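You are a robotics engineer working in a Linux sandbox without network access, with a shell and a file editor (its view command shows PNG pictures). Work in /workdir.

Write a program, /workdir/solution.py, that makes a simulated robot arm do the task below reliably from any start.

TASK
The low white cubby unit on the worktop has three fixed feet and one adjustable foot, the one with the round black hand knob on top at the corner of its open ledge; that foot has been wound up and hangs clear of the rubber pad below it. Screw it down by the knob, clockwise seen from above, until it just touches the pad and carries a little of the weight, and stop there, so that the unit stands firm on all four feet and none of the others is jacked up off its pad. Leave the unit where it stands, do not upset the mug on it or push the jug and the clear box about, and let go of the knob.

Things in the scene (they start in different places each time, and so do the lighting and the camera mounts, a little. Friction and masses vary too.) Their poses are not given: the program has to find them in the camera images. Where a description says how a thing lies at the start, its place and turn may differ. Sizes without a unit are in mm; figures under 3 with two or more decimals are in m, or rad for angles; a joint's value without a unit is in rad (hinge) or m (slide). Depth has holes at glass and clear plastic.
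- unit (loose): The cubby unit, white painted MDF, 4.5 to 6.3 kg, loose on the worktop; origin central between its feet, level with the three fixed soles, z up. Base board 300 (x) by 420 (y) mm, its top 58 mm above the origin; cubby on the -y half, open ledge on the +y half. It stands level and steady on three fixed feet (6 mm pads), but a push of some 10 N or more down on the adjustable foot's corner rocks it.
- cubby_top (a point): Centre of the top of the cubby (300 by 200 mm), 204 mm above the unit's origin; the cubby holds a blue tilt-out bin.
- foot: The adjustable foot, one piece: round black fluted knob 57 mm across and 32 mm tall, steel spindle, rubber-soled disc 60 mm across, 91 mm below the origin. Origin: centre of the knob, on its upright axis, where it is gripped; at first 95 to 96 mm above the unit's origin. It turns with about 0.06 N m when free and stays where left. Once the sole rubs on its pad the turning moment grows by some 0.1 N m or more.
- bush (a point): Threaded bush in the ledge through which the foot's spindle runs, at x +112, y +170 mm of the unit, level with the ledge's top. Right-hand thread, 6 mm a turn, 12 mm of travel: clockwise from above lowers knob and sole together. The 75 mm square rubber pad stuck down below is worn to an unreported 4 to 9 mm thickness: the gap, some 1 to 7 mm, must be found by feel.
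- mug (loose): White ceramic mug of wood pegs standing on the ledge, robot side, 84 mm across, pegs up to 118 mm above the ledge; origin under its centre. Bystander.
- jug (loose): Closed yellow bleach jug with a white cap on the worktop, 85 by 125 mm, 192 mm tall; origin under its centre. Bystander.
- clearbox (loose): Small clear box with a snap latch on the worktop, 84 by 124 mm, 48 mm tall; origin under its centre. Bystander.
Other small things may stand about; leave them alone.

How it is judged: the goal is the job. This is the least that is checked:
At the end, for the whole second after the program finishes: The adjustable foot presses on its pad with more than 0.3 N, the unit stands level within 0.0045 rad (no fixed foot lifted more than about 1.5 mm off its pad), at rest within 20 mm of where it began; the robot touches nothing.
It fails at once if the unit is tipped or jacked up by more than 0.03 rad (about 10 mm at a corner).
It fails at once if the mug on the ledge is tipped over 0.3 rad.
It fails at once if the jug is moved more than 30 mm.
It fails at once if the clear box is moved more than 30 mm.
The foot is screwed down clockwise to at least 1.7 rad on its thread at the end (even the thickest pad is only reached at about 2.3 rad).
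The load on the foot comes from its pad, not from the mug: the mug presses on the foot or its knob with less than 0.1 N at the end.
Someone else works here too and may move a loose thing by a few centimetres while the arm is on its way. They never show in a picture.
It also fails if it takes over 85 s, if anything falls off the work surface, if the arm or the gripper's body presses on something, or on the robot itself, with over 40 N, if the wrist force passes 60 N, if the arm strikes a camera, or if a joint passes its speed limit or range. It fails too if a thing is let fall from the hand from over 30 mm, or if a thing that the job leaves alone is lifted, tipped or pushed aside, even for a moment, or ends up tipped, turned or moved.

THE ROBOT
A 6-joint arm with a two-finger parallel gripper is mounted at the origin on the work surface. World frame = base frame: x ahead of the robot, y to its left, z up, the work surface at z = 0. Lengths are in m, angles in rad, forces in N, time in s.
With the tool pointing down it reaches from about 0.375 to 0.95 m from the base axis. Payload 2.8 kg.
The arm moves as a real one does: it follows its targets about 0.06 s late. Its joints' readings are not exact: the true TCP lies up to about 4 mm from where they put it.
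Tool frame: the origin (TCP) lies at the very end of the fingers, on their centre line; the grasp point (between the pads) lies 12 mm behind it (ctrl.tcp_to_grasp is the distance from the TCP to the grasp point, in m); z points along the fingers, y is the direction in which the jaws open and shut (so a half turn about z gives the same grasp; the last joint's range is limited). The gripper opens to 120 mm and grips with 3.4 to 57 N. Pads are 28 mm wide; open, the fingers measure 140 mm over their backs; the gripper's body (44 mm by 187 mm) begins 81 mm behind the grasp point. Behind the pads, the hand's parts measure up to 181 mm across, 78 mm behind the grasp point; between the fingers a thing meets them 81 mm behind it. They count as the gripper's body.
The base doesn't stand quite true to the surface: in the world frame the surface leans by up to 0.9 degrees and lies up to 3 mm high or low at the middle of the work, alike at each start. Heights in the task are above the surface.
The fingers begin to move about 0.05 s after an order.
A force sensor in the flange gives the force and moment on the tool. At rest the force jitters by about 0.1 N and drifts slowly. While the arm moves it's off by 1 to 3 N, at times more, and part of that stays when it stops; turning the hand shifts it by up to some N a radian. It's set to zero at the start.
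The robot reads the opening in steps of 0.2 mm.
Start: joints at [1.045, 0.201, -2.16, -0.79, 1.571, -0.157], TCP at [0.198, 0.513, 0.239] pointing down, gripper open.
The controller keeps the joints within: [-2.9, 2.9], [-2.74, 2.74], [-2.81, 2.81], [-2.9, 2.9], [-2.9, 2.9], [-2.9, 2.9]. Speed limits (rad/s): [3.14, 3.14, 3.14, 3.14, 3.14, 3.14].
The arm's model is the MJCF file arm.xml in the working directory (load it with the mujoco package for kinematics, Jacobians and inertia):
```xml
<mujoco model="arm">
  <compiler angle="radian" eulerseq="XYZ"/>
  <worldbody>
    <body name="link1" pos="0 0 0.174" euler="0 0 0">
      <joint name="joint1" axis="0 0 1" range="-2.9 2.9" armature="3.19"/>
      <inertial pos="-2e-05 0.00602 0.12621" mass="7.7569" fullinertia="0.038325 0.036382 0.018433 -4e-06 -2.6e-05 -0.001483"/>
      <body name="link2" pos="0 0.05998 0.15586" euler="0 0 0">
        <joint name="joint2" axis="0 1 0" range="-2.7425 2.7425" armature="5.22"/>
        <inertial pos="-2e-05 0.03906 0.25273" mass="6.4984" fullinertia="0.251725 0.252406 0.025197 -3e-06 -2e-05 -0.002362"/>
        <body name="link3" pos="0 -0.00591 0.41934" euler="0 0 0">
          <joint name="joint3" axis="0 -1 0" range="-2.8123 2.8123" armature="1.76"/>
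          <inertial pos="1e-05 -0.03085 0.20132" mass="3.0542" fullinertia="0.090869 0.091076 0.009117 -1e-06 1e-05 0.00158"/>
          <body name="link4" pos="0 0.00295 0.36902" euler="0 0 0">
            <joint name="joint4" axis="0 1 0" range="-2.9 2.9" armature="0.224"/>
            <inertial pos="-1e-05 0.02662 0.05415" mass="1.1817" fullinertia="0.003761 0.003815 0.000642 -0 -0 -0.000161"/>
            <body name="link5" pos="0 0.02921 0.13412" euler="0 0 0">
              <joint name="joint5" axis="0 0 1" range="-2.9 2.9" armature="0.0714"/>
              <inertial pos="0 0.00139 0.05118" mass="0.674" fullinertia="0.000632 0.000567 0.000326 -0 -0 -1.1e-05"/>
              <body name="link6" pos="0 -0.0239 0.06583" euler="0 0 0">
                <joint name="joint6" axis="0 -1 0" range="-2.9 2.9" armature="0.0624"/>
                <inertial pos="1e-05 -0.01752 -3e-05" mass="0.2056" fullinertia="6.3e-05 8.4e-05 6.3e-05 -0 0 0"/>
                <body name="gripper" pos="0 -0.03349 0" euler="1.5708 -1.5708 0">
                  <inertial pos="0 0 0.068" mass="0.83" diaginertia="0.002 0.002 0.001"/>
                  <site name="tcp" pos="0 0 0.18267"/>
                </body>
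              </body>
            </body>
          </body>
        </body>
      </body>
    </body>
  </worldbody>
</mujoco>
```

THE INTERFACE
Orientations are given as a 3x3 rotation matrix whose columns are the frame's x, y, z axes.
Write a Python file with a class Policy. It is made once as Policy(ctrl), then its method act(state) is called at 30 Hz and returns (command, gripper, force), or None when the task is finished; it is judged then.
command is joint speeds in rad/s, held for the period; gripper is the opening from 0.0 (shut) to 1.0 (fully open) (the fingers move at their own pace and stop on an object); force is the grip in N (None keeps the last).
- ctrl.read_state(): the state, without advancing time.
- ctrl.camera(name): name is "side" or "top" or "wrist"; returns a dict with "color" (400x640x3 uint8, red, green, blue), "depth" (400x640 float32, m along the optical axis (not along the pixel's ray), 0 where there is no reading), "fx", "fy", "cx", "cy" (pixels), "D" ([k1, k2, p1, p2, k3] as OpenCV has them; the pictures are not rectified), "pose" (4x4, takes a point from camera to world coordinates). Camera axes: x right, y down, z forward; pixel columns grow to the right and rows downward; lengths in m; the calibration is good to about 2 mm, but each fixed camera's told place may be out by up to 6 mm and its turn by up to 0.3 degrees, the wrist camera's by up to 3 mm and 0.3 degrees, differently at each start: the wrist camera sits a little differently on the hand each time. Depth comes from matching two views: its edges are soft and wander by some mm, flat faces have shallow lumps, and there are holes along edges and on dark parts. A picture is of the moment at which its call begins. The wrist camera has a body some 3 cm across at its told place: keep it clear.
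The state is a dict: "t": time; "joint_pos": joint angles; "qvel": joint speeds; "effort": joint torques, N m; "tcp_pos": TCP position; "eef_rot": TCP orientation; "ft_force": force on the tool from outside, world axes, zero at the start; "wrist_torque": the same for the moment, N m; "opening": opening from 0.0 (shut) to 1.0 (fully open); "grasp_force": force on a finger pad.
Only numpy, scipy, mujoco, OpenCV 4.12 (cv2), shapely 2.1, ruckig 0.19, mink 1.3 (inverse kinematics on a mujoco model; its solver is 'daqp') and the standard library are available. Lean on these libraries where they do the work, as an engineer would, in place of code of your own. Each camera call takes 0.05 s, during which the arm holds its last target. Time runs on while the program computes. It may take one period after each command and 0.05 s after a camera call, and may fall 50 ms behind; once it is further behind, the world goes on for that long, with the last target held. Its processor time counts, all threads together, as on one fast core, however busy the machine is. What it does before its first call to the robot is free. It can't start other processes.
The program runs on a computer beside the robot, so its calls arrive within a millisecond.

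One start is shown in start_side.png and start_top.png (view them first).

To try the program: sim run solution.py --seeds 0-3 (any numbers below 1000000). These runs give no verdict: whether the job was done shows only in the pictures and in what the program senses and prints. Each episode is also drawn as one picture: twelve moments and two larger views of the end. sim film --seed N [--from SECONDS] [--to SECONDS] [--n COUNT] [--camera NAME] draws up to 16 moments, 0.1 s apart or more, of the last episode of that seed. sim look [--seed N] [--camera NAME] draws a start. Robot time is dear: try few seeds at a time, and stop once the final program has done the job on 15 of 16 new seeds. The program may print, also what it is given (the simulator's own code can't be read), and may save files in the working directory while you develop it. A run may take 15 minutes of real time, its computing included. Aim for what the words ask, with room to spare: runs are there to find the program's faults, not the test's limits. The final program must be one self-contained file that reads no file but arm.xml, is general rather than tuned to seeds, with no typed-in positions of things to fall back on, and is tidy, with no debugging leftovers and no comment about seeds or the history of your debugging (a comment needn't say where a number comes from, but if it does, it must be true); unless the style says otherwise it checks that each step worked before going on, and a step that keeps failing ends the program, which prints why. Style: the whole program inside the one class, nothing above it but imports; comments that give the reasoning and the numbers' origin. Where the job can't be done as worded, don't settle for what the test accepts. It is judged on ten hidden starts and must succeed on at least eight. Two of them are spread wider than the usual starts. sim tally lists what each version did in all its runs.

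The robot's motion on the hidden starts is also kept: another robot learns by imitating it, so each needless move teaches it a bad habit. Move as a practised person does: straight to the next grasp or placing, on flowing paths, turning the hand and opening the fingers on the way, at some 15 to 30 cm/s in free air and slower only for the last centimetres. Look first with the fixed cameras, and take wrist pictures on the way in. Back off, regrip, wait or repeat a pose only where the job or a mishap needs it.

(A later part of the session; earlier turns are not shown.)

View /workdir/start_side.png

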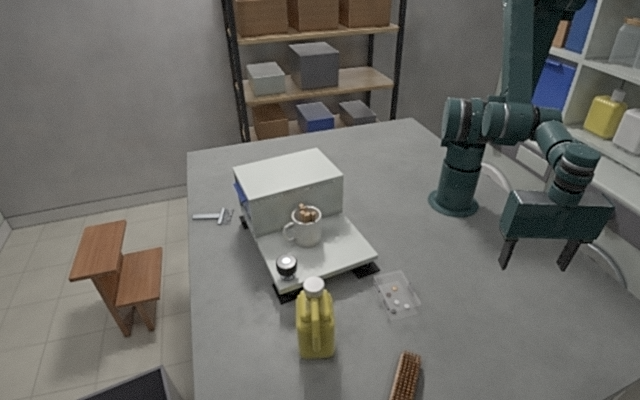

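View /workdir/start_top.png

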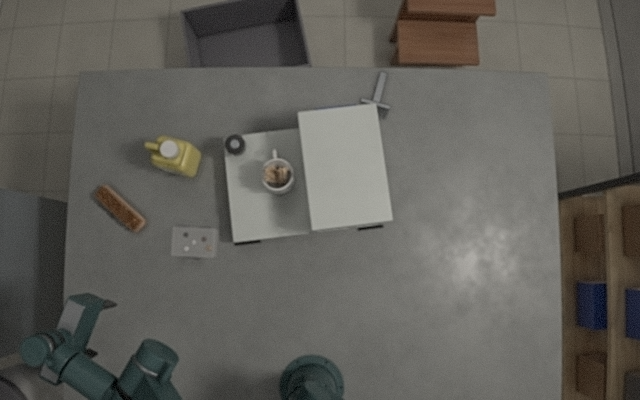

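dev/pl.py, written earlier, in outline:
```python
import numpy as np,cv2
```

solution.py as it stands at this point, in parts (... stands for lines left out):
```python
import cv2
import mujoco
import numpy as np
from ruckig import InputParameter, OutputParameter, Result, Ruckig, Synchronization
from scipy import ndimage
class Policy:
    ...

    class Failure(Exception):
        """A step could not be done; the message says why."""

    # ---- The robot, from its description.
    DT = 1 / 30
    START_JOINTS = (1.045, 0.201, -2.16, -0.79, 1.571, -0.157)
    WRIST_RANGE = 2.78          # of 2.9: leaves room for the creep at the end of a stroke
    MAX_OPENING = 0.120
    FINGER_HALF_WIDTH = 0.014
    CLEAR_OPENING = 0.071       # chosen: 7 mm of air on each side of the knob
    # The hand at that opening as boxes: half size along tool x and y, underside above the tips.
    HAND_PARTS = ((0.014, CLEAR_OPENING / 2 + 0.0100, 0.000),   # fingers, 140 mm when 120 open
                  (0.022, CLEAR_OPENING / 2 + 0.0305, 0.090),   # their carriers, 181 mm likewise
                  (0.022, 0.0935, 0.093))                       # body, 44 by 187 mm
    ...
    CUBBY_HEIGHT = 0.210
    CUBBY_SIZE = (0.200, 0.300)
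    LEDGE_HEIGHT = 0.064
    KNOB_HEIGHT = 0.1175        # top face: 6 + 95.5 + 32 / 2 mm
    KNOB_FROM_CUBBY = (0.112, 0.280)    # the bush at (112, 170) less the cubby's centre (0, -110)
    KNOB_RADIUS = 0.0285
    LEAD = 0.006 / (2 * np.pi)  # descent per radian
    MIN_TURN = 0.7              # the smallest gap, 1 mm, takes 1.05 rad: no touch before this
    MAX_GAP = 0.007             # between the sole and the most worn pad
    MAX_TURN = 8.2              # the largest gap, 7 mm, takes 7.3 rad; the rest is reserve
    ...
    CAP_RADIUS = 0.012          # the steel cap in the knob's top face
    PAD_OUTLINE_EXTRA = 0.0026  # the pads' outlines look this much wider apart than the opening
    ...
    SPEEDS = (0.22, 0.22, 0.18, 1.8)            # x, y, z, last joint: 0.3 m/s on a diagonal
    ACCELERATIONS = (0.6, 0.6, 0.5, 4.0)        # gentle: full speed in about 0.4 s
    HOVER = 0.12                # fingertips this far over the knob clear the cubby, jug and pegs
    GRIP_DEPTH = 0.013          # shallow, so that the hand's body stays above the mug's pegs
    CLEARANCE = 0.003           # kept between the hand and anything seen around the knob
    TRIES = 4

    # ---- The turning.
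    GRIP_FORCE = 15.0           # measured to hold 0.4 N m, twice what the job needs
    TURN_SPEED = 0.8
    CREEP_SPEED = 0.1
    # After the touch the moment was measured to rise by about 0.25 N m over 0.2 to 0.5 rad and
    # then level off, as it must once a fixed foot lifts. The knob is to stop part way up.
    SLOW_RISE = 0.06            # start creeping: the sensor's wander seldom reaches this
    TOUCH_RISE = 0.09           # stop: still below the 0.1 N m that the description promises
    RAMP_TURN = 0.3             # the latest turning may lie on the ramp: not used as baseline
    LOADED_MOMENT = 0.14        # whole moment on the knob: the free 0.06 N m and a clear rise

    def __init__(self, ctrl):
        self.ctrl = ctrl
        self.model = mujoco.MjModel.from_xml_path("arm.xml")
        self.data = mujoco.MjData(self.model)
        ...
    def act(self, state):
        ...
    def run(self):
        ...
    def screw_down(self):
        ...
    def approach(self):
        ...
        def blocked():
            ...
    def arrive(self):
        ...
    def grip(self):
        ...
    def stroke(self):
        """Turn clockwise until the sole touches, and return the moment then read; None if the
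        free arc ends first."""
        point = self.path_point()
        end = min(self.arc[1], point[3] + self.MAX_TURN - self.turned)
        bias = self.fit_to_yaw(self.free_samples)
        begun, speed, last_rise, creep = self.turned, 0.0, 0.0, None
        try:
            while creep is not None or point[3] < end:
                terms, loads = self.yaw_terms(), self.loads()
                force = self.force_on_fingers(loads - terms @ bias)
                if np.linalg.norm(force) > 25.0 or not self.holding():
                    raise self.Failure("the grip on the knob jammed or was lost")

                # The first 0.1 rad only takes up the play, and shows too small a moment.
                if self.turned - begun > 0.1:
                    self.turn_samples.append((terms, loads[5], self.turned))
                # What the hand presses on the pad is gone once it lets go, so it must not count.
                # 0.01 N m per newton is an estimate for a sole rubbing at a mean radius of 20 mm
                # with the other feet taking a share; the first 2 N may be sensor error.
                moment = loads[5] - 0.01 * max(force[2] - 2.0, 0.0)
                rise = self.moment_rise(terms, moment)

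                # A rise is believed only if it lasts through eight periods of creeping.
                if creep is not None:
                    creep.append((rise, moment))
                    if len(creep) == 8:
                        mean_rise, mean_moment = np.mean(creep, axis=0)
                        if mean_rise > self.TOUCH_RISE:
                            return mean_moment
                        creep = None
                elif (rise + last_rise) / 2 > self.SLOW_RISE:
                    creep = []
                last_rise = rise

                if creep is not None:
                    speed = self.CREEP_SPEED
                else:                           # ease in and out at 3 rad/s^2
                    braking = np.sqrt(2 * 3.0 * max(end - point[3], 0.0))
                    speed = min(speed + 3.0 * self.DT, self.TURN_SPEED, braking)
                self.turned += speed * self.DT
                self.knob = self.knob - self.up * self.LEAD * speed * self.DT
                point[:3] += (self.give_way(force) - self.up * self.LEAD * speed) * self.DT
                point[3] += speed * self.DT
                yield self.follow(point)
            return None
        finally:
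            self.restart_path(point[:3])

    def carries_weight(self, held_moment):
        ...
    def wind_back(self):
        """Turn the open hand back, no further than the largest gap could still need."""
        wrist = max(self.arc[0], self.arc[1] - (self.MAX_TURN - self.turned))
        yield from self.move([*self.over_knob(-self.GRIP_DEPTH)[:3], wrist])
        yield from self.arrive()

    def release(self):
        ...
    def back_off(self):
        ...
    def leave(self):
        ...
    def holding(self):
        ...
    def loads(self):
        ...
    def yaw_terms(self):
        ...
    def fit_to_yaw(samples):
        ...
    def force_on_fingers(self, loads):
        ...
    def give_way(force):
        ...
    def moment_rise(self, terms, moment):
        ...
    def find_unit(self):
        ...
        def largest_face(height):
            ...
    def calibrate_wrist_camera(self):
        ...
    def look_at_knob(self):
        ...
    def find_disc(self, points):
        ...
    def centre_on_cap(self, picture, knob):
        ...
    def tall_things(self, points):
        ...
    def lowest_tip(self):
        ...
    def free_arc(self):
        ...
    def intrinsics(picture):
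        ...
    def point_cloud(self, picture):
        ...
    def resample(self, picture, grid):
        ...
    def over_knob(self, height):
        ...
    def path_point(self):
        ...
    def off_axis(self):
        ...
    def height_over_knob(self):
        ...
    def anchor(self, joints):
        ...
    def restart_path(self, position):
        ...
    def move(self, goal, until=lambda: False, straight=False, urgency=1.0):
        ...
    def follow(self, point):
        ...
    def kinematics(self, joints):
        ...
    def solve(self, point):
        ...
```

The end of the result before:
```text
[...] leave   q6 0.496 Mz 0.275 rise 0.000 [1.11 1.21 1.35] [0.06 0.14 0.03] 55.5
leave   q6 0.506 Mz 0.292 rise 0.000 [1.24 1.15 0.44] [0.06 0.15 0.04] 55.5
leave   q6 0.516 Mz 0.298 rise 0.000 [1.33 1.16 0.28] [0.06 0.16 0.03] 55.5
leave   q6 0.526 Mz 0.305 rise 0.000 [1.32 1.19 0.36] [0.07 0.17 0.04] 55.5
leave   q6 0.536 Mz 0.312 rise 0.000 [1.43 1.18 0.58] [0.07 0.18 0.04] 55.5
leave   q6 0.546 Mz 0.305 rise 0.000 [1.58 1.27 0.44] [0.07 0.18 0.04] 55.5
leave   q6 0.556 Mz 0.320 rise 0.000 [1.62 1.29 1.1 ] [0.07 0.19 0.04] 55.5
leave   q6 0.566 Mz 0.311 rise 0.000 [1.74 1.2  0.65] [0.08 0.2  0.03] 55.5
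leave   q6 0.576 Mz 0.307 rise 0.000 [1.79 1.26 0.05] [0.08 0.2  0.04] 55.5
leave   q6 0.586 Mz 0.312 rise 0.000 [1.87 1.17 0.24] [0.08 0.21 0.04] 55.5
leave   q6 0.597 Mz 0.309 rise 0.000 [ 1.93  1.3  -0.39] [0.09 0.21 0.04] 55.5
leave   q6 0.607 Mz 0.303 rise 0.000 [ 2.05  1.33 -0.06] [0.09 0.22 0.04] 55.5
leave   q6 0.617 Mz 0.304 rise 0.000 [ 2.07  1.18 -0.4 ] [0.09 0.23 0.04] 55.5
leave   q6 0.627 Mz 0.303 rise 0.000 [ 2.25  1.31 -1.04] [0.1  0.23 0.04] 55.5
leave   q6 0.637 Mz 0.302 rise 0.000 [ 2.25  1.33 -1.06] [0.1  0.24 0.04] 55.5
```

```bash
cd /workdir; cat > dev/probe2.py <<'E'

    def snap(s,tag):
        st=s.ctrl.read_state();c=dict(s.ctrl.camera('wrist'));c['pose']=np.array(c['pose']);c['pose'][:3,3]+=st['eef_rot']@s.camera_shift
        k=s.centre_on_cap(c,s.knob);s.snaps=getattr(s,'snaps',[])
        a=np.arange(720)*np.pi/360;r=np.arange(.022,.031,.00025)[:,None]
        pol=s.resample(c,k+np.dstack([r*np.cos(a),r*np.sin(a),0*r*a]))
        x,y=np.meshgrid(np.arange(-160,160)*.0002,np.arange(-160,160)*.0002)
        s.snaps.append(s.resample(c,k+np.dstack([x,y,0*x])))
        print(tag,'q6 %.3f'%st['joint_pos'][5])
    def stroke(s):
        m=yield from super().stroke()
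        if m is not None: yield np.zeros(6); s.snap('held')
        return m
    def leave(s):
        for _ in range(15): yield np.zeros(6)
        s.snap('released')
        yield from s.grip()
        for _ in range(5): yield np.zeros(6)
        s.snap('regripped')
        yield from s.release()
        for _ in range(10): yield np.zeros(6)
        s.snap('released again')
        np.save('/workdir/data/snaps.npy',s.snaps)
        yield from super().leave()
E
python dev/mk.py dev/probe2.py; sim run dev/logged.py --seeds 214-214 | grep -E "ran|After|q6|Err"; python - <<'E'
import numpy as np,cv2
from scipy import ndimage as N
S=np.load('data/snaps.npy');y,x=np.mgrid[-160:160,-160:160];r=np.hypot(x,y)*.2
hp=[N.gaussian_filter(s,1)-N.gaussian_filter(s,5) for s in S]
for nm,m in(('cap',r<9.5),('rim',(r>23)&(r<27))):
  for k in (1,2,3):
    A=np.arange(-15,15.1,.25);c=[np.corrcoef(cv2.warpAffine(hp[0],cv2.getRotationMatrix2D((160,160),a,1),(320,320))[m],hp[k][m])[0,1] for a in A]
    print(nm,k,'%.3f rad'%np.radians(A[np.argmax(c)]),round(max(c),2))
cv2.imwrite('dev/w.png',np.clip(np.hstack(S)*1.5,0,255))
E
```

View /workdir/dev/w.png

```text
seed 214: ran (12.07 s)
    held q6 0.269
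    After 3.05 rad the knob takes 0.17 N m: the foot carries weight.
    released q6 0.274
    regripped q6 0.274
    released again q6 0.274
cap 1 -0.039 rad 0.27
cap 2 -0.013 rad 0.67
cap 3 -0.035 rad 0.39
rim 1 -0.004 rad 0.89
rim 2 0.004 rad 0.98
rim 3 -0.004 rad 0.88
[ WARN:0@0.564] global loadsave.cpp:1063 imwrite_ Unsupported depth image for selected encoder is fallbacked to CV_8U.
```

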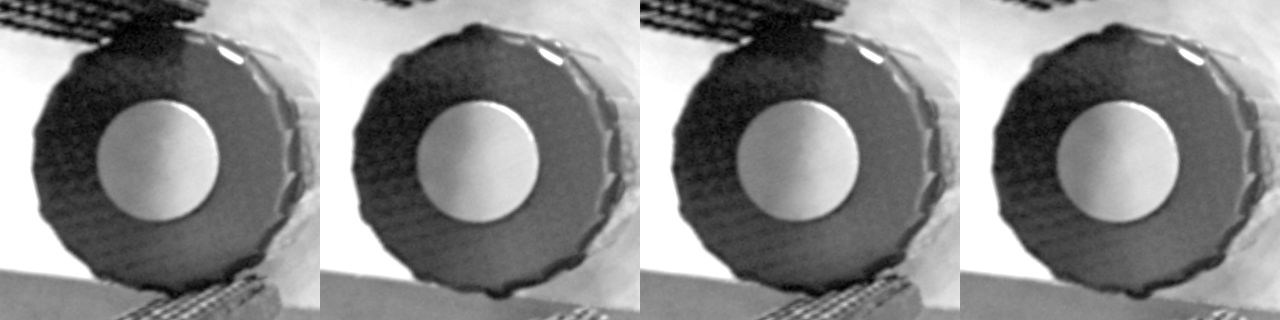

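```bash
cd /workdir; cat > dev/h2.py <<'E'
import pickle,glob,os,numpy as np
from pl import plot
np.set_printoptions(precision=2,suppress=True,linewidth=170)
for f in sorted(glob.glob('data/r_*'),key=os.path.getmtime):
    log,_=pickle.load(open(f,'rb'));ph=np.array([l['ph'] for l in log]);e=np.where(ph=='stroke')[0][-1]
    gi=[i for i in range(e,len(log)) if ph[i]=='grip']
    if not gi or len(log)-gi[-1]<80: continue
    g=gi[-1];W=np.array([np.r_[l['ft_force'],l['wrist_torque'][:2],-l['wrist_torque']@l['eef_rot'][:,2]] for l in log]);q=np.array([l['joint_pos'][5] for l in log]);z=np.array([l['tcp_pos'][2] for l in log])
    z0=W[e+5:e+11].mean(0);z1=W[g-8:g-2].mean(0)
    print(f);print('  stop   dq  0.00',W[e-2:e+2].mean(0)-z0)
    for k in(4,8,13,19): print('  probe  dq %5.2f'%(q[g+k+1]-q[e+3]),W[g+k:g+k+3].mean(0)-z1,'dz %.2f'%((z[g+k]-z[e])*1e3))
E
python dev/h2.py
```

```text
data/r_38395_15665.pkl
  stop   dq  0.00 [ 0.77 -1.33 -0.71 -0.08 -0.14  0.24]
  probe  dq  0.02 [ 2.14 -0.7  -1.45 -0.02 -0.38  0.25] dz -0.05
  probe  dq  0.06 [ 2.16 -0.25 -1.68 -0.   -0.4   0.29] dz -0.05
  probe  dq  0.11 [ 2.22 -0.57 -1.54 -0.05 -0.36  0.39] dz -0.06
  probe  dq  0.17 [ 2.41 -0.17 -1.3  -0.03 -0.33  0.39] dz -0.06
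data/r_37480_15667.pkl
  stop   dq  0.00 [-1.99  5.13  0.16  0.81  0.43  0.23]
  probe  dq  0.02 [ 3.65  0.13 -2.03 -0.   -0.54  0.26] dz 0.16
  probe  dq  0.06 [ 3.51 -0.41 -2.76 -0.01 -0.58  0.31] dz 0.16
  probe  dq  0.11 [ 3.29 -0.26 -2.4   0.   -0.57  0.34] dz 0.16
  probe  dq  0.17 [ 0.77 -0.22  1.77 -0.09  0.02  0.39] dz 0.13
data/r_41084_15671.pkl
  stop   dq  0.00 [0.69 2.42 1.09 0.44 0.15 0.2 ]
  probe  dq  0.02 [ 3.28  0.01 -2.74  0.02 -0.53  0.2 ] dz 0.08
  probe  dq  0.06 [ 3.22  0.58 -2.5   0.01 -0.43  0.22] dz 0.07
  probe  dq  0.11 [ 2.91 -0.2  -2.17 -0.01 -0.43  0.28] dz 0.07
  probe  dq  0.17 [ 2.71 -0.02 -1.92 -0.01 -0.49  0.32] dz 0.06
data/r_39764_15671.pkl
  stop   dq  0.00 [-1.92 -0.62  0.33 -0.25  0.33  0.22]
  probe  dq  0.02 [-2.49  0.88  3.45  0.19  0.64  0.29] dz -0.07
  probe  dq  0.06 [-1.92  1.63  3.18  0.27  0.71  0.34] dz -0.07
  probe  dq  0.11 [-1.04  1.54  2.66  0.31  0.56  0.35] dz -0.07
  probe  dq  0.17 [1.18 1.93 2.67 0.34 0.32 0.36] dz -0.07
data/r_37717_16015.pkl
  stop   dq  0.00 [0.38 2.08 0.86 0.44 0.35 0.12]
  probe  dq  0.02 [-1.14  1.5   0.81  0.1   0.28  0.06] dz 0.02
  probe  dq  0.06 [-1.39  1.16  0.58  0.11  0.24  0.06] dz -0.01
  probe  dq  0.11 [-1.36  1.26  0.27  0.13  0.2   0.05] dz -0.05
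  probe  dq  0.17 [-0.72  0.24 -0.49  0.14  0.17  0.09] dz -0.10
data/r_38940_16023.pkl
  stop   dq  0.00 [-0.74 -0.37  2.01  0.07  0.64  0.22]
  probe  dq  0.02 [ 2.32 -0.48 -0.91  0.03 -0.32  0.16] dz -0.18
  probe  dq  0.06 [ 2.07  0.38 -1.01  0.03 -0.21  0.18] dz -0.20
  probe  dq  0.11 [ 1.47 -0.17 -0.65  0.05 -0.1   0.25] dz -0.22
  probe  dq  0.17 [ 1.3  -0.21 -0.57  0.07  0.    0.3 ] dz -0.22
data/r_37738_16033.pkl
  stop   dq  0.00 [ 1.4   1.64 -0.29  0.19  0.02  0.17]
  probe  dq  0.02 [ 4.45  1.78 -3.23  0.05 -0.65  0.13] dz 0.36
  probe  dq  0.06 [ 4.11  1.99 -3.07  0.05 -0.6   0.14] dz 0.33
  probe  dq  0.11 [ 3.59  2.13 -2.58  0.05 -0.45  0.19] dz 0.32
  probe  dq  0.17 [ 1.97  1.04 -0.17 -0.11 -0.08  0.26] dz 0.26
data/r_38691_16043.pkl
  stop   dq  0.00 [-3.06  3.59 -3.09  0.55  0.14  0.21]
  probe  dq  0.03 [-3.04  0.18  1.89 -0.21  0.33  0.13] dz 0.12
  probe  dq  0.07 [-2.82 -0.48  1.35 -0.35  0.22  0.19] dz 0.10
  probe  dq  0.12 [-1.51 -0.28  0.68 -0.47  0.1   0.21] dz 0.08
  probe  dq  0.18 [-1.59 -0.99  0.63 -0.6  -0.06  0.26] dz 0.07
data/r_39661_16261.pkl
  stop   dq  0.00 [-2.12  1.84  0.04  0.67  0.42  0.17]
  probe  dq  0.02 [ 1.98  1.37 -3.02  0.24 -0.46  0.07] dz 0.09
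  probe  dq  0.06 [ 1.7   0.48 -1.63  0.24 -0.39  0.11] dz 0.07
  probe  dq  0.11 [0.31 0.94 1.46 0.23 0.02 0.2 ] dz 0.03
  probe  dq  0.17 [ 0.75  0.99  1.94  0.24 -0.07  0.28] dz 0.03
data/r_39348_16271.pkl
  stop   dq  0.00 [-3.35  1.09  1.24  0.06  0.54  0.26]
  probe  dq  0.02 [-1.17  1.32  2.74  0.24  0.18  0.33] dz 0.08
  probe  dq  0.06 [-1.5   0.7   2.8   0.27  0.24  0.39] dz 0.07
  probe  dq  0.11 [-1.8   1.42  2.52  0.27  0.25  0.41] dz 0.07
  probe  dq  0.17 [-1.81  0.99  2.59  0.29  0.29  0.41] dz 0.07
```

```bash
cd /workdir; cat > dev/probe3.py <<'E'

    def sweep(s,w,ang):
        p=s.path_point();bias=s.fit_to_yaw(s.free_samples)
        for i in range(int(abs(ang/w)*30) if w else int(ang*30)):
            t,l=s.yaw_terms(),s.loads();f=s.force_on_fingers(l-t@bias)
            p[:3]+=s.give_way(f)*s.DT;p[3]+=w*s.DT
            yield s.follow(p)
        s.restart_path(p[:3])
    def leave(s):
        for _ in range(20): yield np.zeros(6)
        yield from s.grip()
        yield from s.sweep(0,1.)
        for w,a in((-.3,.45),(.3,.45),(0,1.5),(.3,.1),(-.3,.55),(.8,.45),(.1,.1)): yield from s.sweep(w,a)
        yield from super().leave()
E
python dev/mk.py dev/probe3.py; sim run dev/logged.py --seeds 214-214 | grep -E "ran|After|Err"; cat > dev/h3.py <<'E'
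import pickle,glob,os,numpy as np
from pl import plot
f=sorted(glob.glob('data/r_*'),key=os.path.getmtime)[-1]
log,_=pickle.load(open(f,'rb'));e=max(i for i,l in enumerate(log) if l['ph']=='stroke');log=log[e-30:-25]
g=lambda k:np.array([l[k] for l in log])
plot([('q6',g('joint_pos')[:,5]),('Mz',[-l['wrist_torque']@l['eef_rot'][:,2] for l in log]),('F',g('ft_force')),('Mxy',g('wrist_torque')[:,:2]),('z',np.clip((g('tcp_pos')[:,2]-log[30]['tcp_pos'][2])*1e3,-1,1))],g('t'),'dev/m.png',H=280)
E
python dev/h3.py
```

View /workdir/dev/m.png

```text
seed 214: ran (20.73 s)
    After 3.05 rad the knob takes 0.16 N m: the foot carries weight.
```

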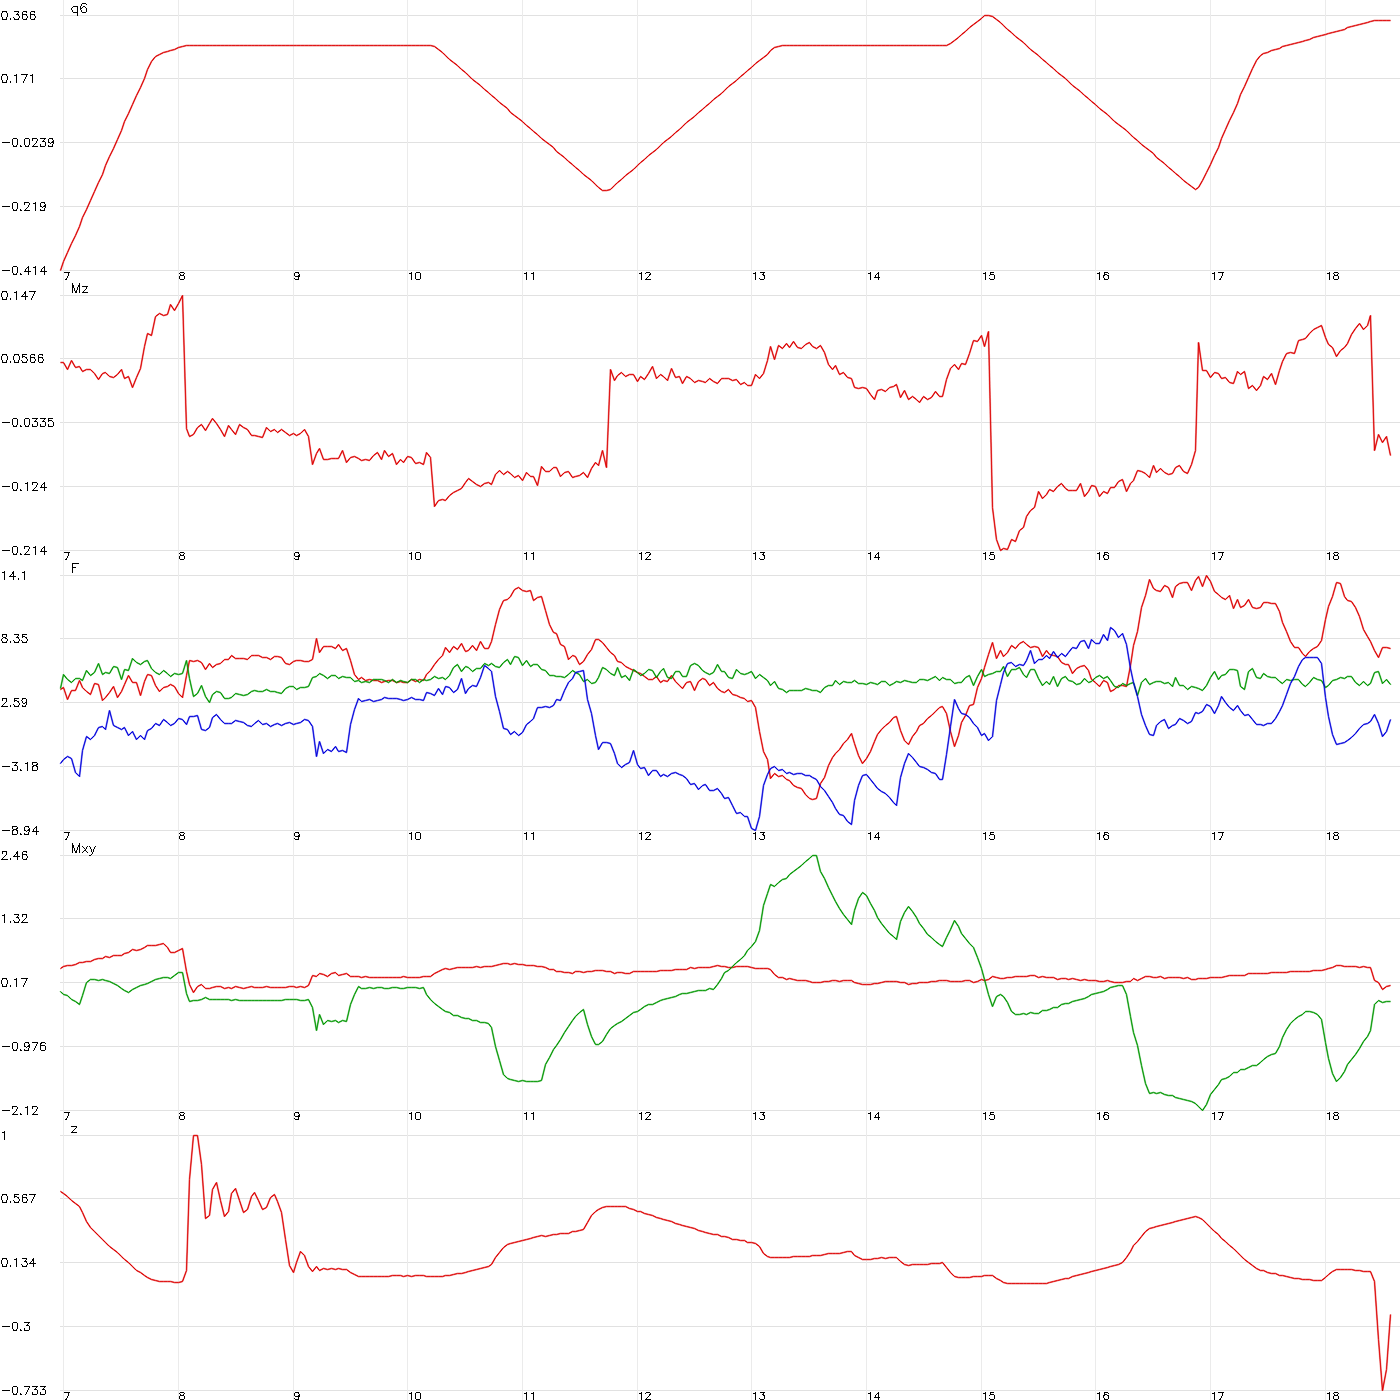

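```bash
cd /workdir; python - <<'E'
p3=open('dev/probe3.py').read();p2=open('dev/probe2.py').read()
s=p3[:p3.index('    def leave')]+p2[p2.index('    def snap'):p2.index('    def stroke')]+'''
    def stroke(s):
        m=yield from super().stroke()
        yield from s.sweep(0,1.); s.snap('held')
        yield from s.sweep(-.3,.35); yield from s.sweep(0,.2); s.snap('back')
        yield from s.sweep(.3,.35); yield from s.sweep(0,.3); s.snap('fwd')
        yield from s.release()
        yield from s.sweep(0,.5)
        yield from s.grip(); yield from s.sweep(0,.2); s.snap('regrip')
        yield from s.sweep(-.3,.35)
        yield from s.sweep(.3,.35); yield from s.sweep(0,.3); s.snap('fwd2')
        yield from s.sweep(.3,.35); yield from s.sweep(0,.3); s.snap('fwd3')
        np.save('/workdir/data/snaps.npy',s.snaps)
        return 1.
'''
open('dev/probe4.py','w').write(s)
E
python dev/mk.py dev/probe4.py; sim run dev/logged.py --seeds 214-214 | grep -E "ran|After|q6|Err"; sed -i 's/log=log\[e-30:-25\]/log=log[[i for i,l in enumerate(log) if l["ph"]=="sweep"][0]-30:-25]/' dev/h3.py; python dev/h3.py; python - <<'E'
import numpy as np,cv2
S=np.load('data/snaps.npy');a=np.arange(720)*np.pi/360
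for s in S:
    r=np.arange(120,150)[:,None];P=cv2.remap(s,(160+r*np.cos(a)).astype('f4'),(160+r*np.sin(a)).astype('f4'),1)
    m=np.exp(-((np.angle(np.exp(1j*(a-np.pi))))/.7)**4);p=P.mean(0);p=p-cv2.GaussianBlur(p[None],(0,0),25)[0]
    print('%.3f'%(np.angle((p*m*np.exp(-10j*a)).sum())/10))
E
```

View /workdir/dev/m.png

```text
seed 214: ran (19.8 s)
    held q6 0.273
    back q6 -0.076
    fwd q6 0.271
    regrip q6 0.274
    fwd2 q6 0.273
    fwd3 q6 0.623
    After 3.05 rad the knob takes 1.07 N m: the foot carries weight.
0.084
-0.181
0.089
0.090
0.069
-0.285
```

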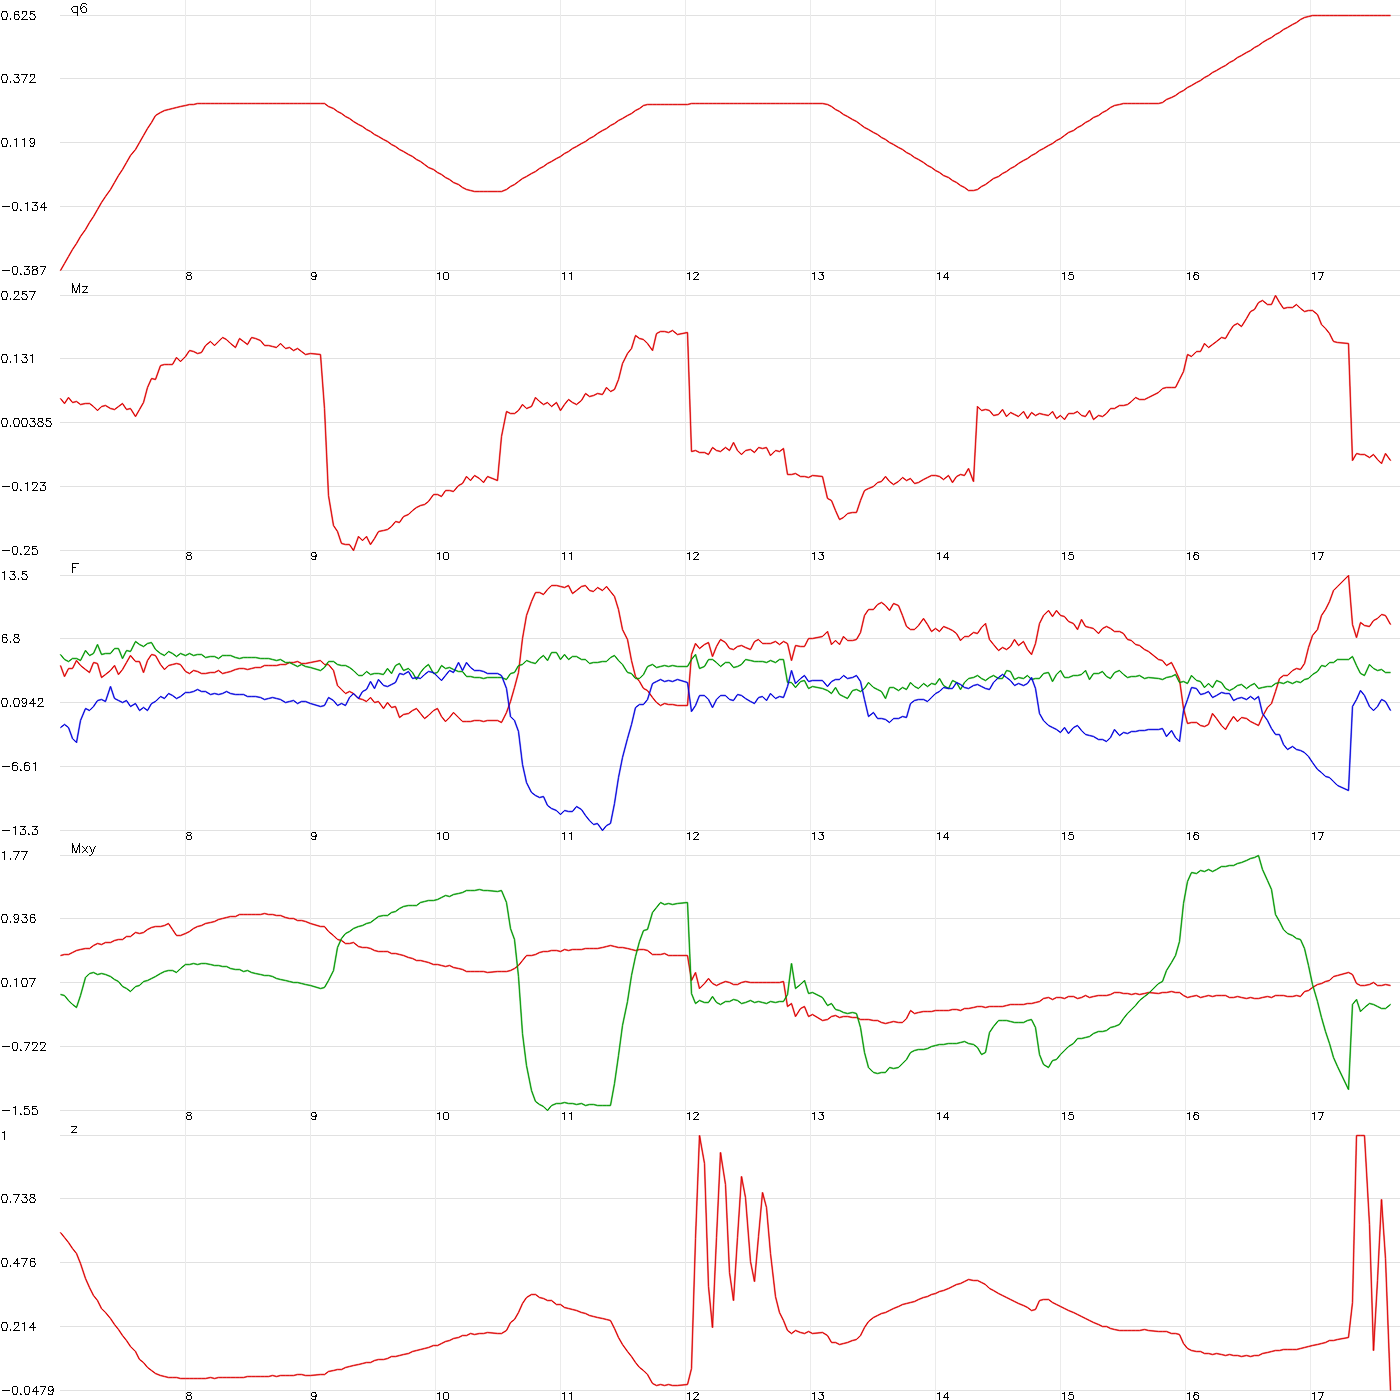

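```bash
cd /workdir; python - <<'E'
s=open('solution.py').read()
def rep(a,b):
    global s
    assert s.count(a)==1,(s.count(a),a)
    s=s.replace(a,b)
def between(a,b,new):
    global s
    i=s.index(a);j=s.index(b,i);s=s[:i]+new+s[j:]
rep("WRIST_RANGE = 2.78          # of 2.9: leaves room for the creep at the end of a stroke","WRIST_RANGE = 2.84          # of the last joint's 2.9")
between("    CREEP_SPEED =","    RAMP_TURN =",'''    CREEP_SPEED = 0.15
    CREEP_TURN = 0.12           # kept in hand at the end of each stroke for creeping
    # After the touch the moment was measured to rise by about 0.3 N m over 0.2 to 0.5 rad and
    # then level off, as it must once a fixed foot lifts. The knob is to stop half way up: not
    # sooner, since the hand's own side loads can make up to 0.1 N m of the rise.
    SLOW_RISE = 0.06            # start creeping: the sensor's wander seldom reaches this
    AIM_RISE = 0.15
    LEAST_RISE = 0.09           # enough after a long creep: the description promises only 0.1
''')
rep("end = min(self.arc[1], point[3]","end = min(self.arc[1] - self.CREEP_TURN, point[3]")
rep("while creep is not None or point[3] < end:","while point[3] < end + (0.0 if creep is None else self.CREEP_TURN):")
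between("                # A rise is believed","                elif (rise + last_rise)",'''                # While creeping, the rise is judged by its mean over 0.2 s; 0.1 rad of creep
                # takes 20 periods.
                if creep is not None:
                    creep.append((rise, moment))
                    if len(creep) >= 6:
                        mean_rise, mean_moment = np.mean(creep[-6:], axis=0)
                        if mean_rise > (self.AIM_RISE if len(creep) < 20 else self.LEAST_RISE):
                            return mean_moment
                        if mean_rise < self.SLOW_RISE:
                            creep = None
''')
rep("wrist = max(self.arc[0], self.arc[1] - (self.MAX_TURN - self.turned))","wrist = max(self.arc[0], self.arc[1] - self.CREEP_TURN - (self.MAX_TURN - self.turned))")
rep("# measured to hold 0.4 N m, twice what the job needs","# measured to hold 0.4 N m; the job needs under 0.3")
open('solution.py','w').write(s)
E
python dev/mk.py dev/probe.py; for s in 214 110 201; do sim run dev/logged.py --seeds $s-$s | grep -E "ran|After|probe|  Fz \[|Err"; done
```

```text
seed 214: ran (13.9 s)
    After 3.10 rad the knob takes 0.22 N m: the foot carries weight.
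    probe rise per .03 rad [-0.03, 0.06, 0.08, 0.11, 0.15, 0.2, 0.27, 0.3, 0.33, 0.33, 0.33, 0.34, 0.34, 0.34, 0.35, 0.34, 0.34, 0.34, 0.36, 0.37, 0.38, 0.38]
       Fz [-1.0, -2.0, -2.0, -2.0, -2.0, -1.0, 2.0, 2.0, 2.0, 2.0, 1.0, 1.0, 1.0, 2.0, 2.0, 2.0, 2.0, 3.0, 3.0, 3.0, 5.0, 6.0]
seed 110: ran (16.17 s)
    After 4.41 rad the knob takes 0.23 N m: the foot carries weight.
    probe rise per .03 rad [-0.01, 0.11, 0.13, 0.13, 0.16, 0.17, 0.17, 0.19, 0.17, 0.2, 0.23, 0.22, 0.23, 0.22, 0.23, 0.23, 0.24, 0.26, 0.26, 0.23, 0.25, 0.25]
       Fz [7.0, 5.0, 4.0, 4.0, 4.0, 2.0, 2.0, -1.0, -5.0, -5.0, -5.0, -5.0, -4.0, -3.0, -2.0, -0.0, 0.0, 1.0, 1.0, 1.0, 0.0, 0.0]
seed 201: ran (12.77 s)
    After 2.20 rad the knob takes 0.25 N m: the foot carries weight.
    probe rise per .03 rad [0.05, 0.25, 0.29, 0.32, 0.33, 0.33, 0.33, 0.32, 0.27, 0.21, 0.22, 0.21, 0.21, 0.21, 0.2, 0.21, 0.22, 0.2, 0.2, 0.2, 0.22, 0.23]
       Fz [2.0, 3.0, 3.0, 3.0, 3.0, 3.0, 3.0, 3.0, -1.0, -5.0, -5.0, -5.0, -5.0, -4.0, -5.0, -5.0, -5.0, -5.0, -4.0, -4.0, -4.0, -3.0]
```

```bash
cd /workdir; sim run solution.py --seeds 300-307 | grep -v -E "drawn|printed"; sim run solution.py --seeds 308-315 | grep -v -E "drawn|printed"; sim tally | tail -1; python - <<'E'
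import cv2,glob,numpy as np
ims=[]
for s in range(300,316):
    im=cv2.imread(sorted(glob.glob(f'pics/film_*_{s}.png'))[-1]);im=cv2.resize(im[675:],(600,225));cv2.putText(im,str(s),(5,40),0,.7,(0,0,255),2);ims.append(im)
cv2.imwrite('dev/w.png',np.vstack([np.hstack(ims[i:i+2]) for i in range(0,16,2)]))
E
sed -n '/def screw_down/,/def approach/p;/def stroke/,/def release/p' solution.py
```

View /workdir/dev/w.png

```text
seed 300: ran (13.07 s)
  peaks (forces smoothed over 0.04 s; joint_speed as a share of its limit): {'wrist_N': 4.19, 'joint_speed': 0.27}
    After 4.26 rad the knob takes 0.24 N m: the foot carries weight.
seed 301: ran (11.83 s)
  peaks (forces smoothed over 0.04 s; joint_speed as a share of its limit): {'wrist_N': 5.58, 'joint_speed': 0.47}
    After 4.17 rad the knob takes 0.23 N m: the foot carries weight.
seed 302: ran (9.9 s)
  peaks (forces smoothed over 0.04 s; joint_speed as a share of its limit): {'wrist_N': 10.62, 'joint_speed': 0.46}
    After 2.27 rad the knob takes 0.19 N m: the foot carries weight.
seed 303: ran (13.6 s)
  peaks (forces smoothed over 0.04 s; joint_speed as a share of its limit): {'wrist_N': 7.04, 'joint_speed': 0.41}
    After 5.45 rad the knob takes 0.22 N m: the foot carries weight.
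seed 304: ran (17.87 s)
  peaks (forces smoothed over 0.04 s; joint_speed as a share of its limit): {'wrist_N': 4.53, 'joint_speed': 0.57}
    After 6.75 rad the knob takes 0.26 N m: the foot carries weight.
seed 305: ran (11.07 s)
  peaks (forces smoothed over 0.04 s; joint_speed as a share of its limit): {'wrist_N': 5.0, 'joint_speed': 0.32}
    After 2.94 rad the knob takes 0.24 N m: the foot carries weight.
seed 306: ran (12.1 s)
  peaks (forces smoothed over 0.04 s; joint_speed as a share of its limit): {'wrist_N': 4.9, 'joint_speed': 0.48}
    After 4.24 rad the knob takes 0.22 N m: the foot carries weight.
seed 307: ran (17.17 s)
  peaks (forces smoothed over 0.04 s; joint_speed as a share of its limit): {'wrist_N': 6.02, 'joint_speed': 0.57}
    After 6.52 rad the knob takes 0.20 N m: the foot carries weight.
8 run
seed 308: ran (12.53 s)
  peaks (forces smoothed over 0.04 s; joint_speed as a share of its limit): {'wrist_N': 4.51, 'joint_speed': 0.35}
    After 4.34 rad the knob takes 0.22 N m: the foot carries weight.
seed 309: ran (17.9 s)
  peaks (forces smoothed over 0.04 s; joint_speed as a share of its limit): {'wrist_N': 9.39, 'joint_speed': 0.57}
    After 5.94 rad the knob takes 0.24 N m: the foot carries weight.
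seed 310: ran (18.2 s)
  peaks (forces smoothed over 0.04 s; joint_speed as a share of its limit): {'wrist_N': 6.38, 'joint_speed': 0.57}
    After 6.74 rad the knob takes 0.23 N m: the foot carries weight.
seed 311: ran (17.13 s)
  peaks (forces smoothed over 0.04 s; joint_speed as a share of its limit): {'wrist_N': 5.78, 'joint_speed': 0.57}
    After 6.22 rad the knob takes 0.24 N m: the foot carries weight.
seed 312: ran (10.3 s)
  peaks (forces smoothed over 0.04 s; joint_speed as a share of its limit): {'wrist_N': 5.72, 'joint_speed': 0.32}
    After 2.31 rad the knob takes 0.24 N m: the foot carries weight.
seed 313: ran (11.5 s)
  peaks (forces smoothed over 0.04 s; joint_speed as a share of its limit): {'wrist_N': 5.93, 'joint_speed': 0.4}
    After 3.59 rad the knob takes 0.20 N m: the foot carries weight.
seed 314: ran (12.4 s)
  peaks (forces smoothed over 0.04 s; joint_speed as a share of its limit): {'wrist_N': 4.44, 'joint_speed': 0.4}
    After 4.29 rad the knob takes 0.23 N m: the foot carries weight.
seed 315: ran (16.43 s)
  peaks (forces smoothed over 0.04 s; joint_speed as a share of its limit): {'wrist_N': 5.93, 'joint_speed': 0.57}
    After 5.87 rad the knob takes 0.23 N m: the foot carries weight.
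8 run
version 21, solution.py as it stands: 16 runs, on seeds 300-315; peak wrist force 11 N, highest fall 0 mm, largest shift of a thing to be left alone 0 mm
    def screw_down(self):
        """Grip and turn, stroke by stroke; after a mishap, look again from above."""
        way_in, mishaps, doubts = self.approach, 0, 0
        while self.turned < self.MAX_TURN - 0.1 and doubts < self.TRIES:
            try:
                yield from way_in()
                yield from self.grip()
                held_moment = yield from self.stroke()
                yield from self.release()
                if held_moment is not None:
                    if (yield from self.carries_weight(held_moment)):
                        return
                    doubts += 1
                room = self.arc[1] - self.path_point()[3]
                way_in = self.arrive if room > 0.3 else self.wind_back
            except self.Failure as failure:
                mishaps += 1
                if mishaps == self.TRIES:
                    raise
                print(f"Trying again: {failure}.")
                yield from self.back_off()
                way_in = self.approach
        raise self.Failure(f"no sure touch felt in {self.turned:.1f} rad of turning")

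    def approach(self):
    def stroke(self):
        """Turn clockwise until the sole touches, and return the moment then read; None if the
        free arc ends first."""
        point = self.path_point()
        end = min(self.arc[1] - self.CREEP_TURN, point[3] + self.MAX_TURN - self.turned)
        bias = self.fit_to_yaw(self.free_samples)
        begun, speed, last_rise, creep = self.turned, 0.0, 0.0, None
        try:
            while point[3] < end + (0.0 if creep is None else self.CREEP_TURN):
                terms, loads = self.yaw_terms(), self.loads()
                force = self.force_on_fingers(loads - terms @ bias)
                if np.linalg.norm(force) > 25.0 or not self.holding():
                    raise self.Failure("the grip on the knob jammed or was lost")

                # The first 0.1 rad only takes up the play, and shows too small a moment.
                if self.turned - begun > 0.1:
                    self.turn_samples.append((terms, loads[5], self.turned))
                # What the hand presses on the pad is gone once it lets go, so it must not count.
                # 0.01 N m per newton is an estimate for a sole rubbing at a mean radius of 20 mm
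                # with the other feet taking a share; the first 2 N may be sensor error.
                moment = loads[5] - 0.01 * max(force[2] - 2.0, 0.0)
                rise = self.moment_rise(terms, moment)

                # While creeping, the rise is judged by its mean over 0.2 s; 0.1 rad of creep
                # takes 20 periods.
                if creep is not None:
                    creep.append((rise, moment))
                    if len(creep) >= 6:
                        mean_rise, mean_moment = np.mean(creep[-6:], axis=0)
                        if mean_rise > (self.AIM_RISE if len(creep) < 20 else self.LEAST_RISE):
                            return mean_moment
                        if mean_rise < self.SLOW_RISE:
                            creep = None
                elif (rise + last_rise) / 2 > self.SLOW_RISE:
                    creep = []
                last_rise = rise

                if creep is not None:
                    speed = self.CREEP_SPEED
                else:                           # ease in and out at 3 rad/s^2
                    braking = np.sqrt(2 * 3.0 * max(end - point[3], 0.0))
                    speed = min(speed + 3.0 * self.DT, self.TURN_SPEED, braking)
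                self.turned += speed * self.DT
                self.knob = self.knob - self.up * self.LEAD * speed * self.DT
                point[:3] += (self.give_way(force) - self.up * self.LEAD * speed) * self.DT
                point[3] += speed * self.DT
                yield self.follow(point)
            return None
        finally:
            self.restart_path(point[:3])

    def carries_weight(self, held_moment):
        """Check the touch by how far the moment fell on letting go. That step is the knob's
        whole resistance, whatever the sensor's offset has done during the stroke."""
        readings = []
        for _ in range(5):
            yield np.zeros(6)
            readings.append(self.loads()[5])
        moment = held_moment - np.mean(readings)
        loaded = moment > self.LOADED_MOMENT
        print(f"After {self.turned:.2f} rad the knob takes {moment:.2f} N m: "
              + ("the foot carries weight." if loaded else "too little, turning on."))
        return loaded

    def wind_back(self):
        """Turn the open hand back, no further than the largest gap could still need."""
        wrist = max(self.arc[0], self.arc[1] - self.CREEP_TURN - (self.MAX_TURN - self.turned))
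        yield from self.move([*self.over_knob(-self.GRIP_DEPTH)[:3], wrist])
        yield from self.arrive()

    def release(self):
```

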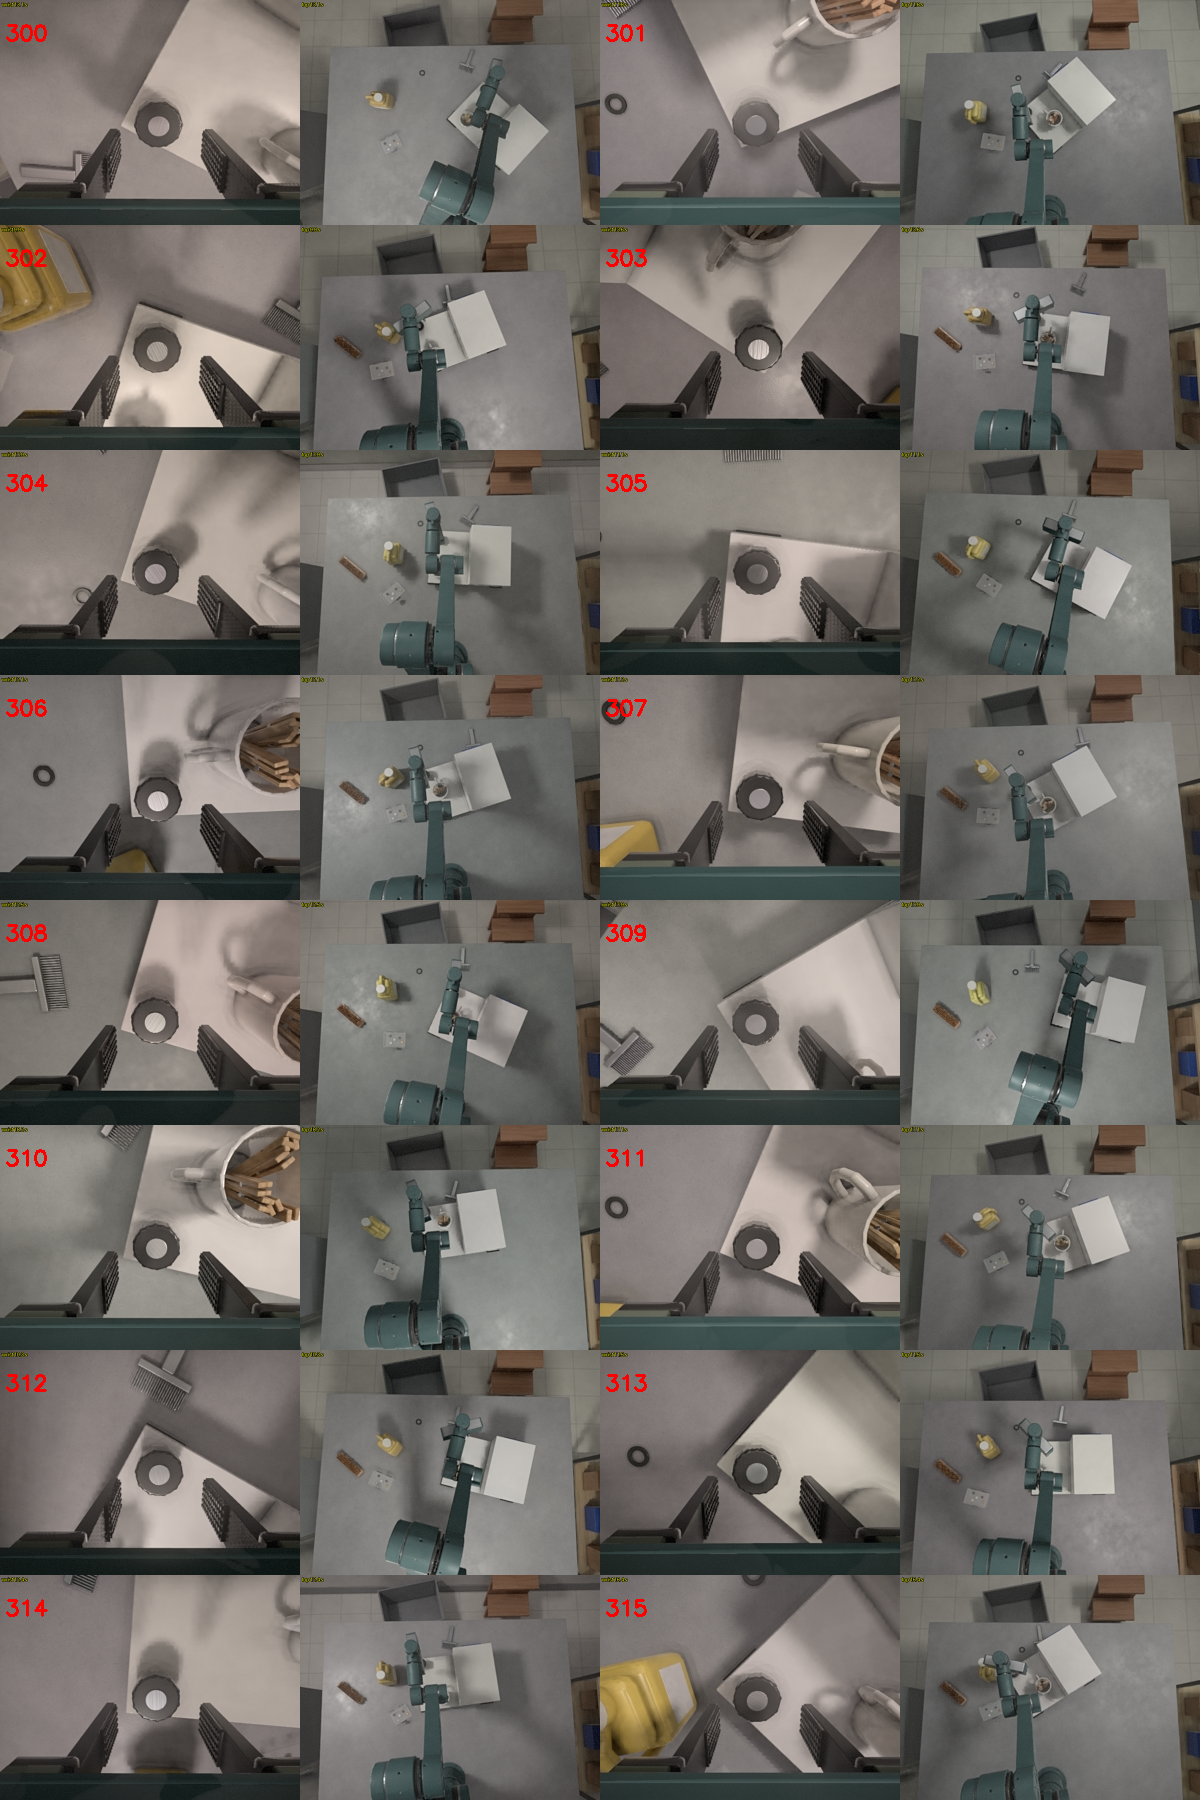

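```bash
cd /workdir; cp solution.py dev/tested.py; sed -i "s/# sooner, since the hand's own side loads can make up to 0.1 N m of the rise./# sooner, since as much as 0.1 N m of the rise can be gone once the hand has let go./" solution.py; diff dev/tested.py solution.py; python -c "
import ast;print('same code:',ast.dump(ast.parse(open('solution.py').read()))==ast.dump(ast.parse(open('dev/tested.py').read())))"; sim tally | tail -2
```

```text
63c63
<     # sooner, since the hand's own side loads can make up to 0.1 N m of the rise.
---
>     # sooner, since as much as 0.1 N m of the rise can be gone once the hand has let go.
same code: True
version 21, solution.py: 16 runs, on seeds 300-315; peak wrist force 11 N, highest fall 0 mm, largest shift of a thing to be left alone 0 mm
The program as it stands hasn't run.
```

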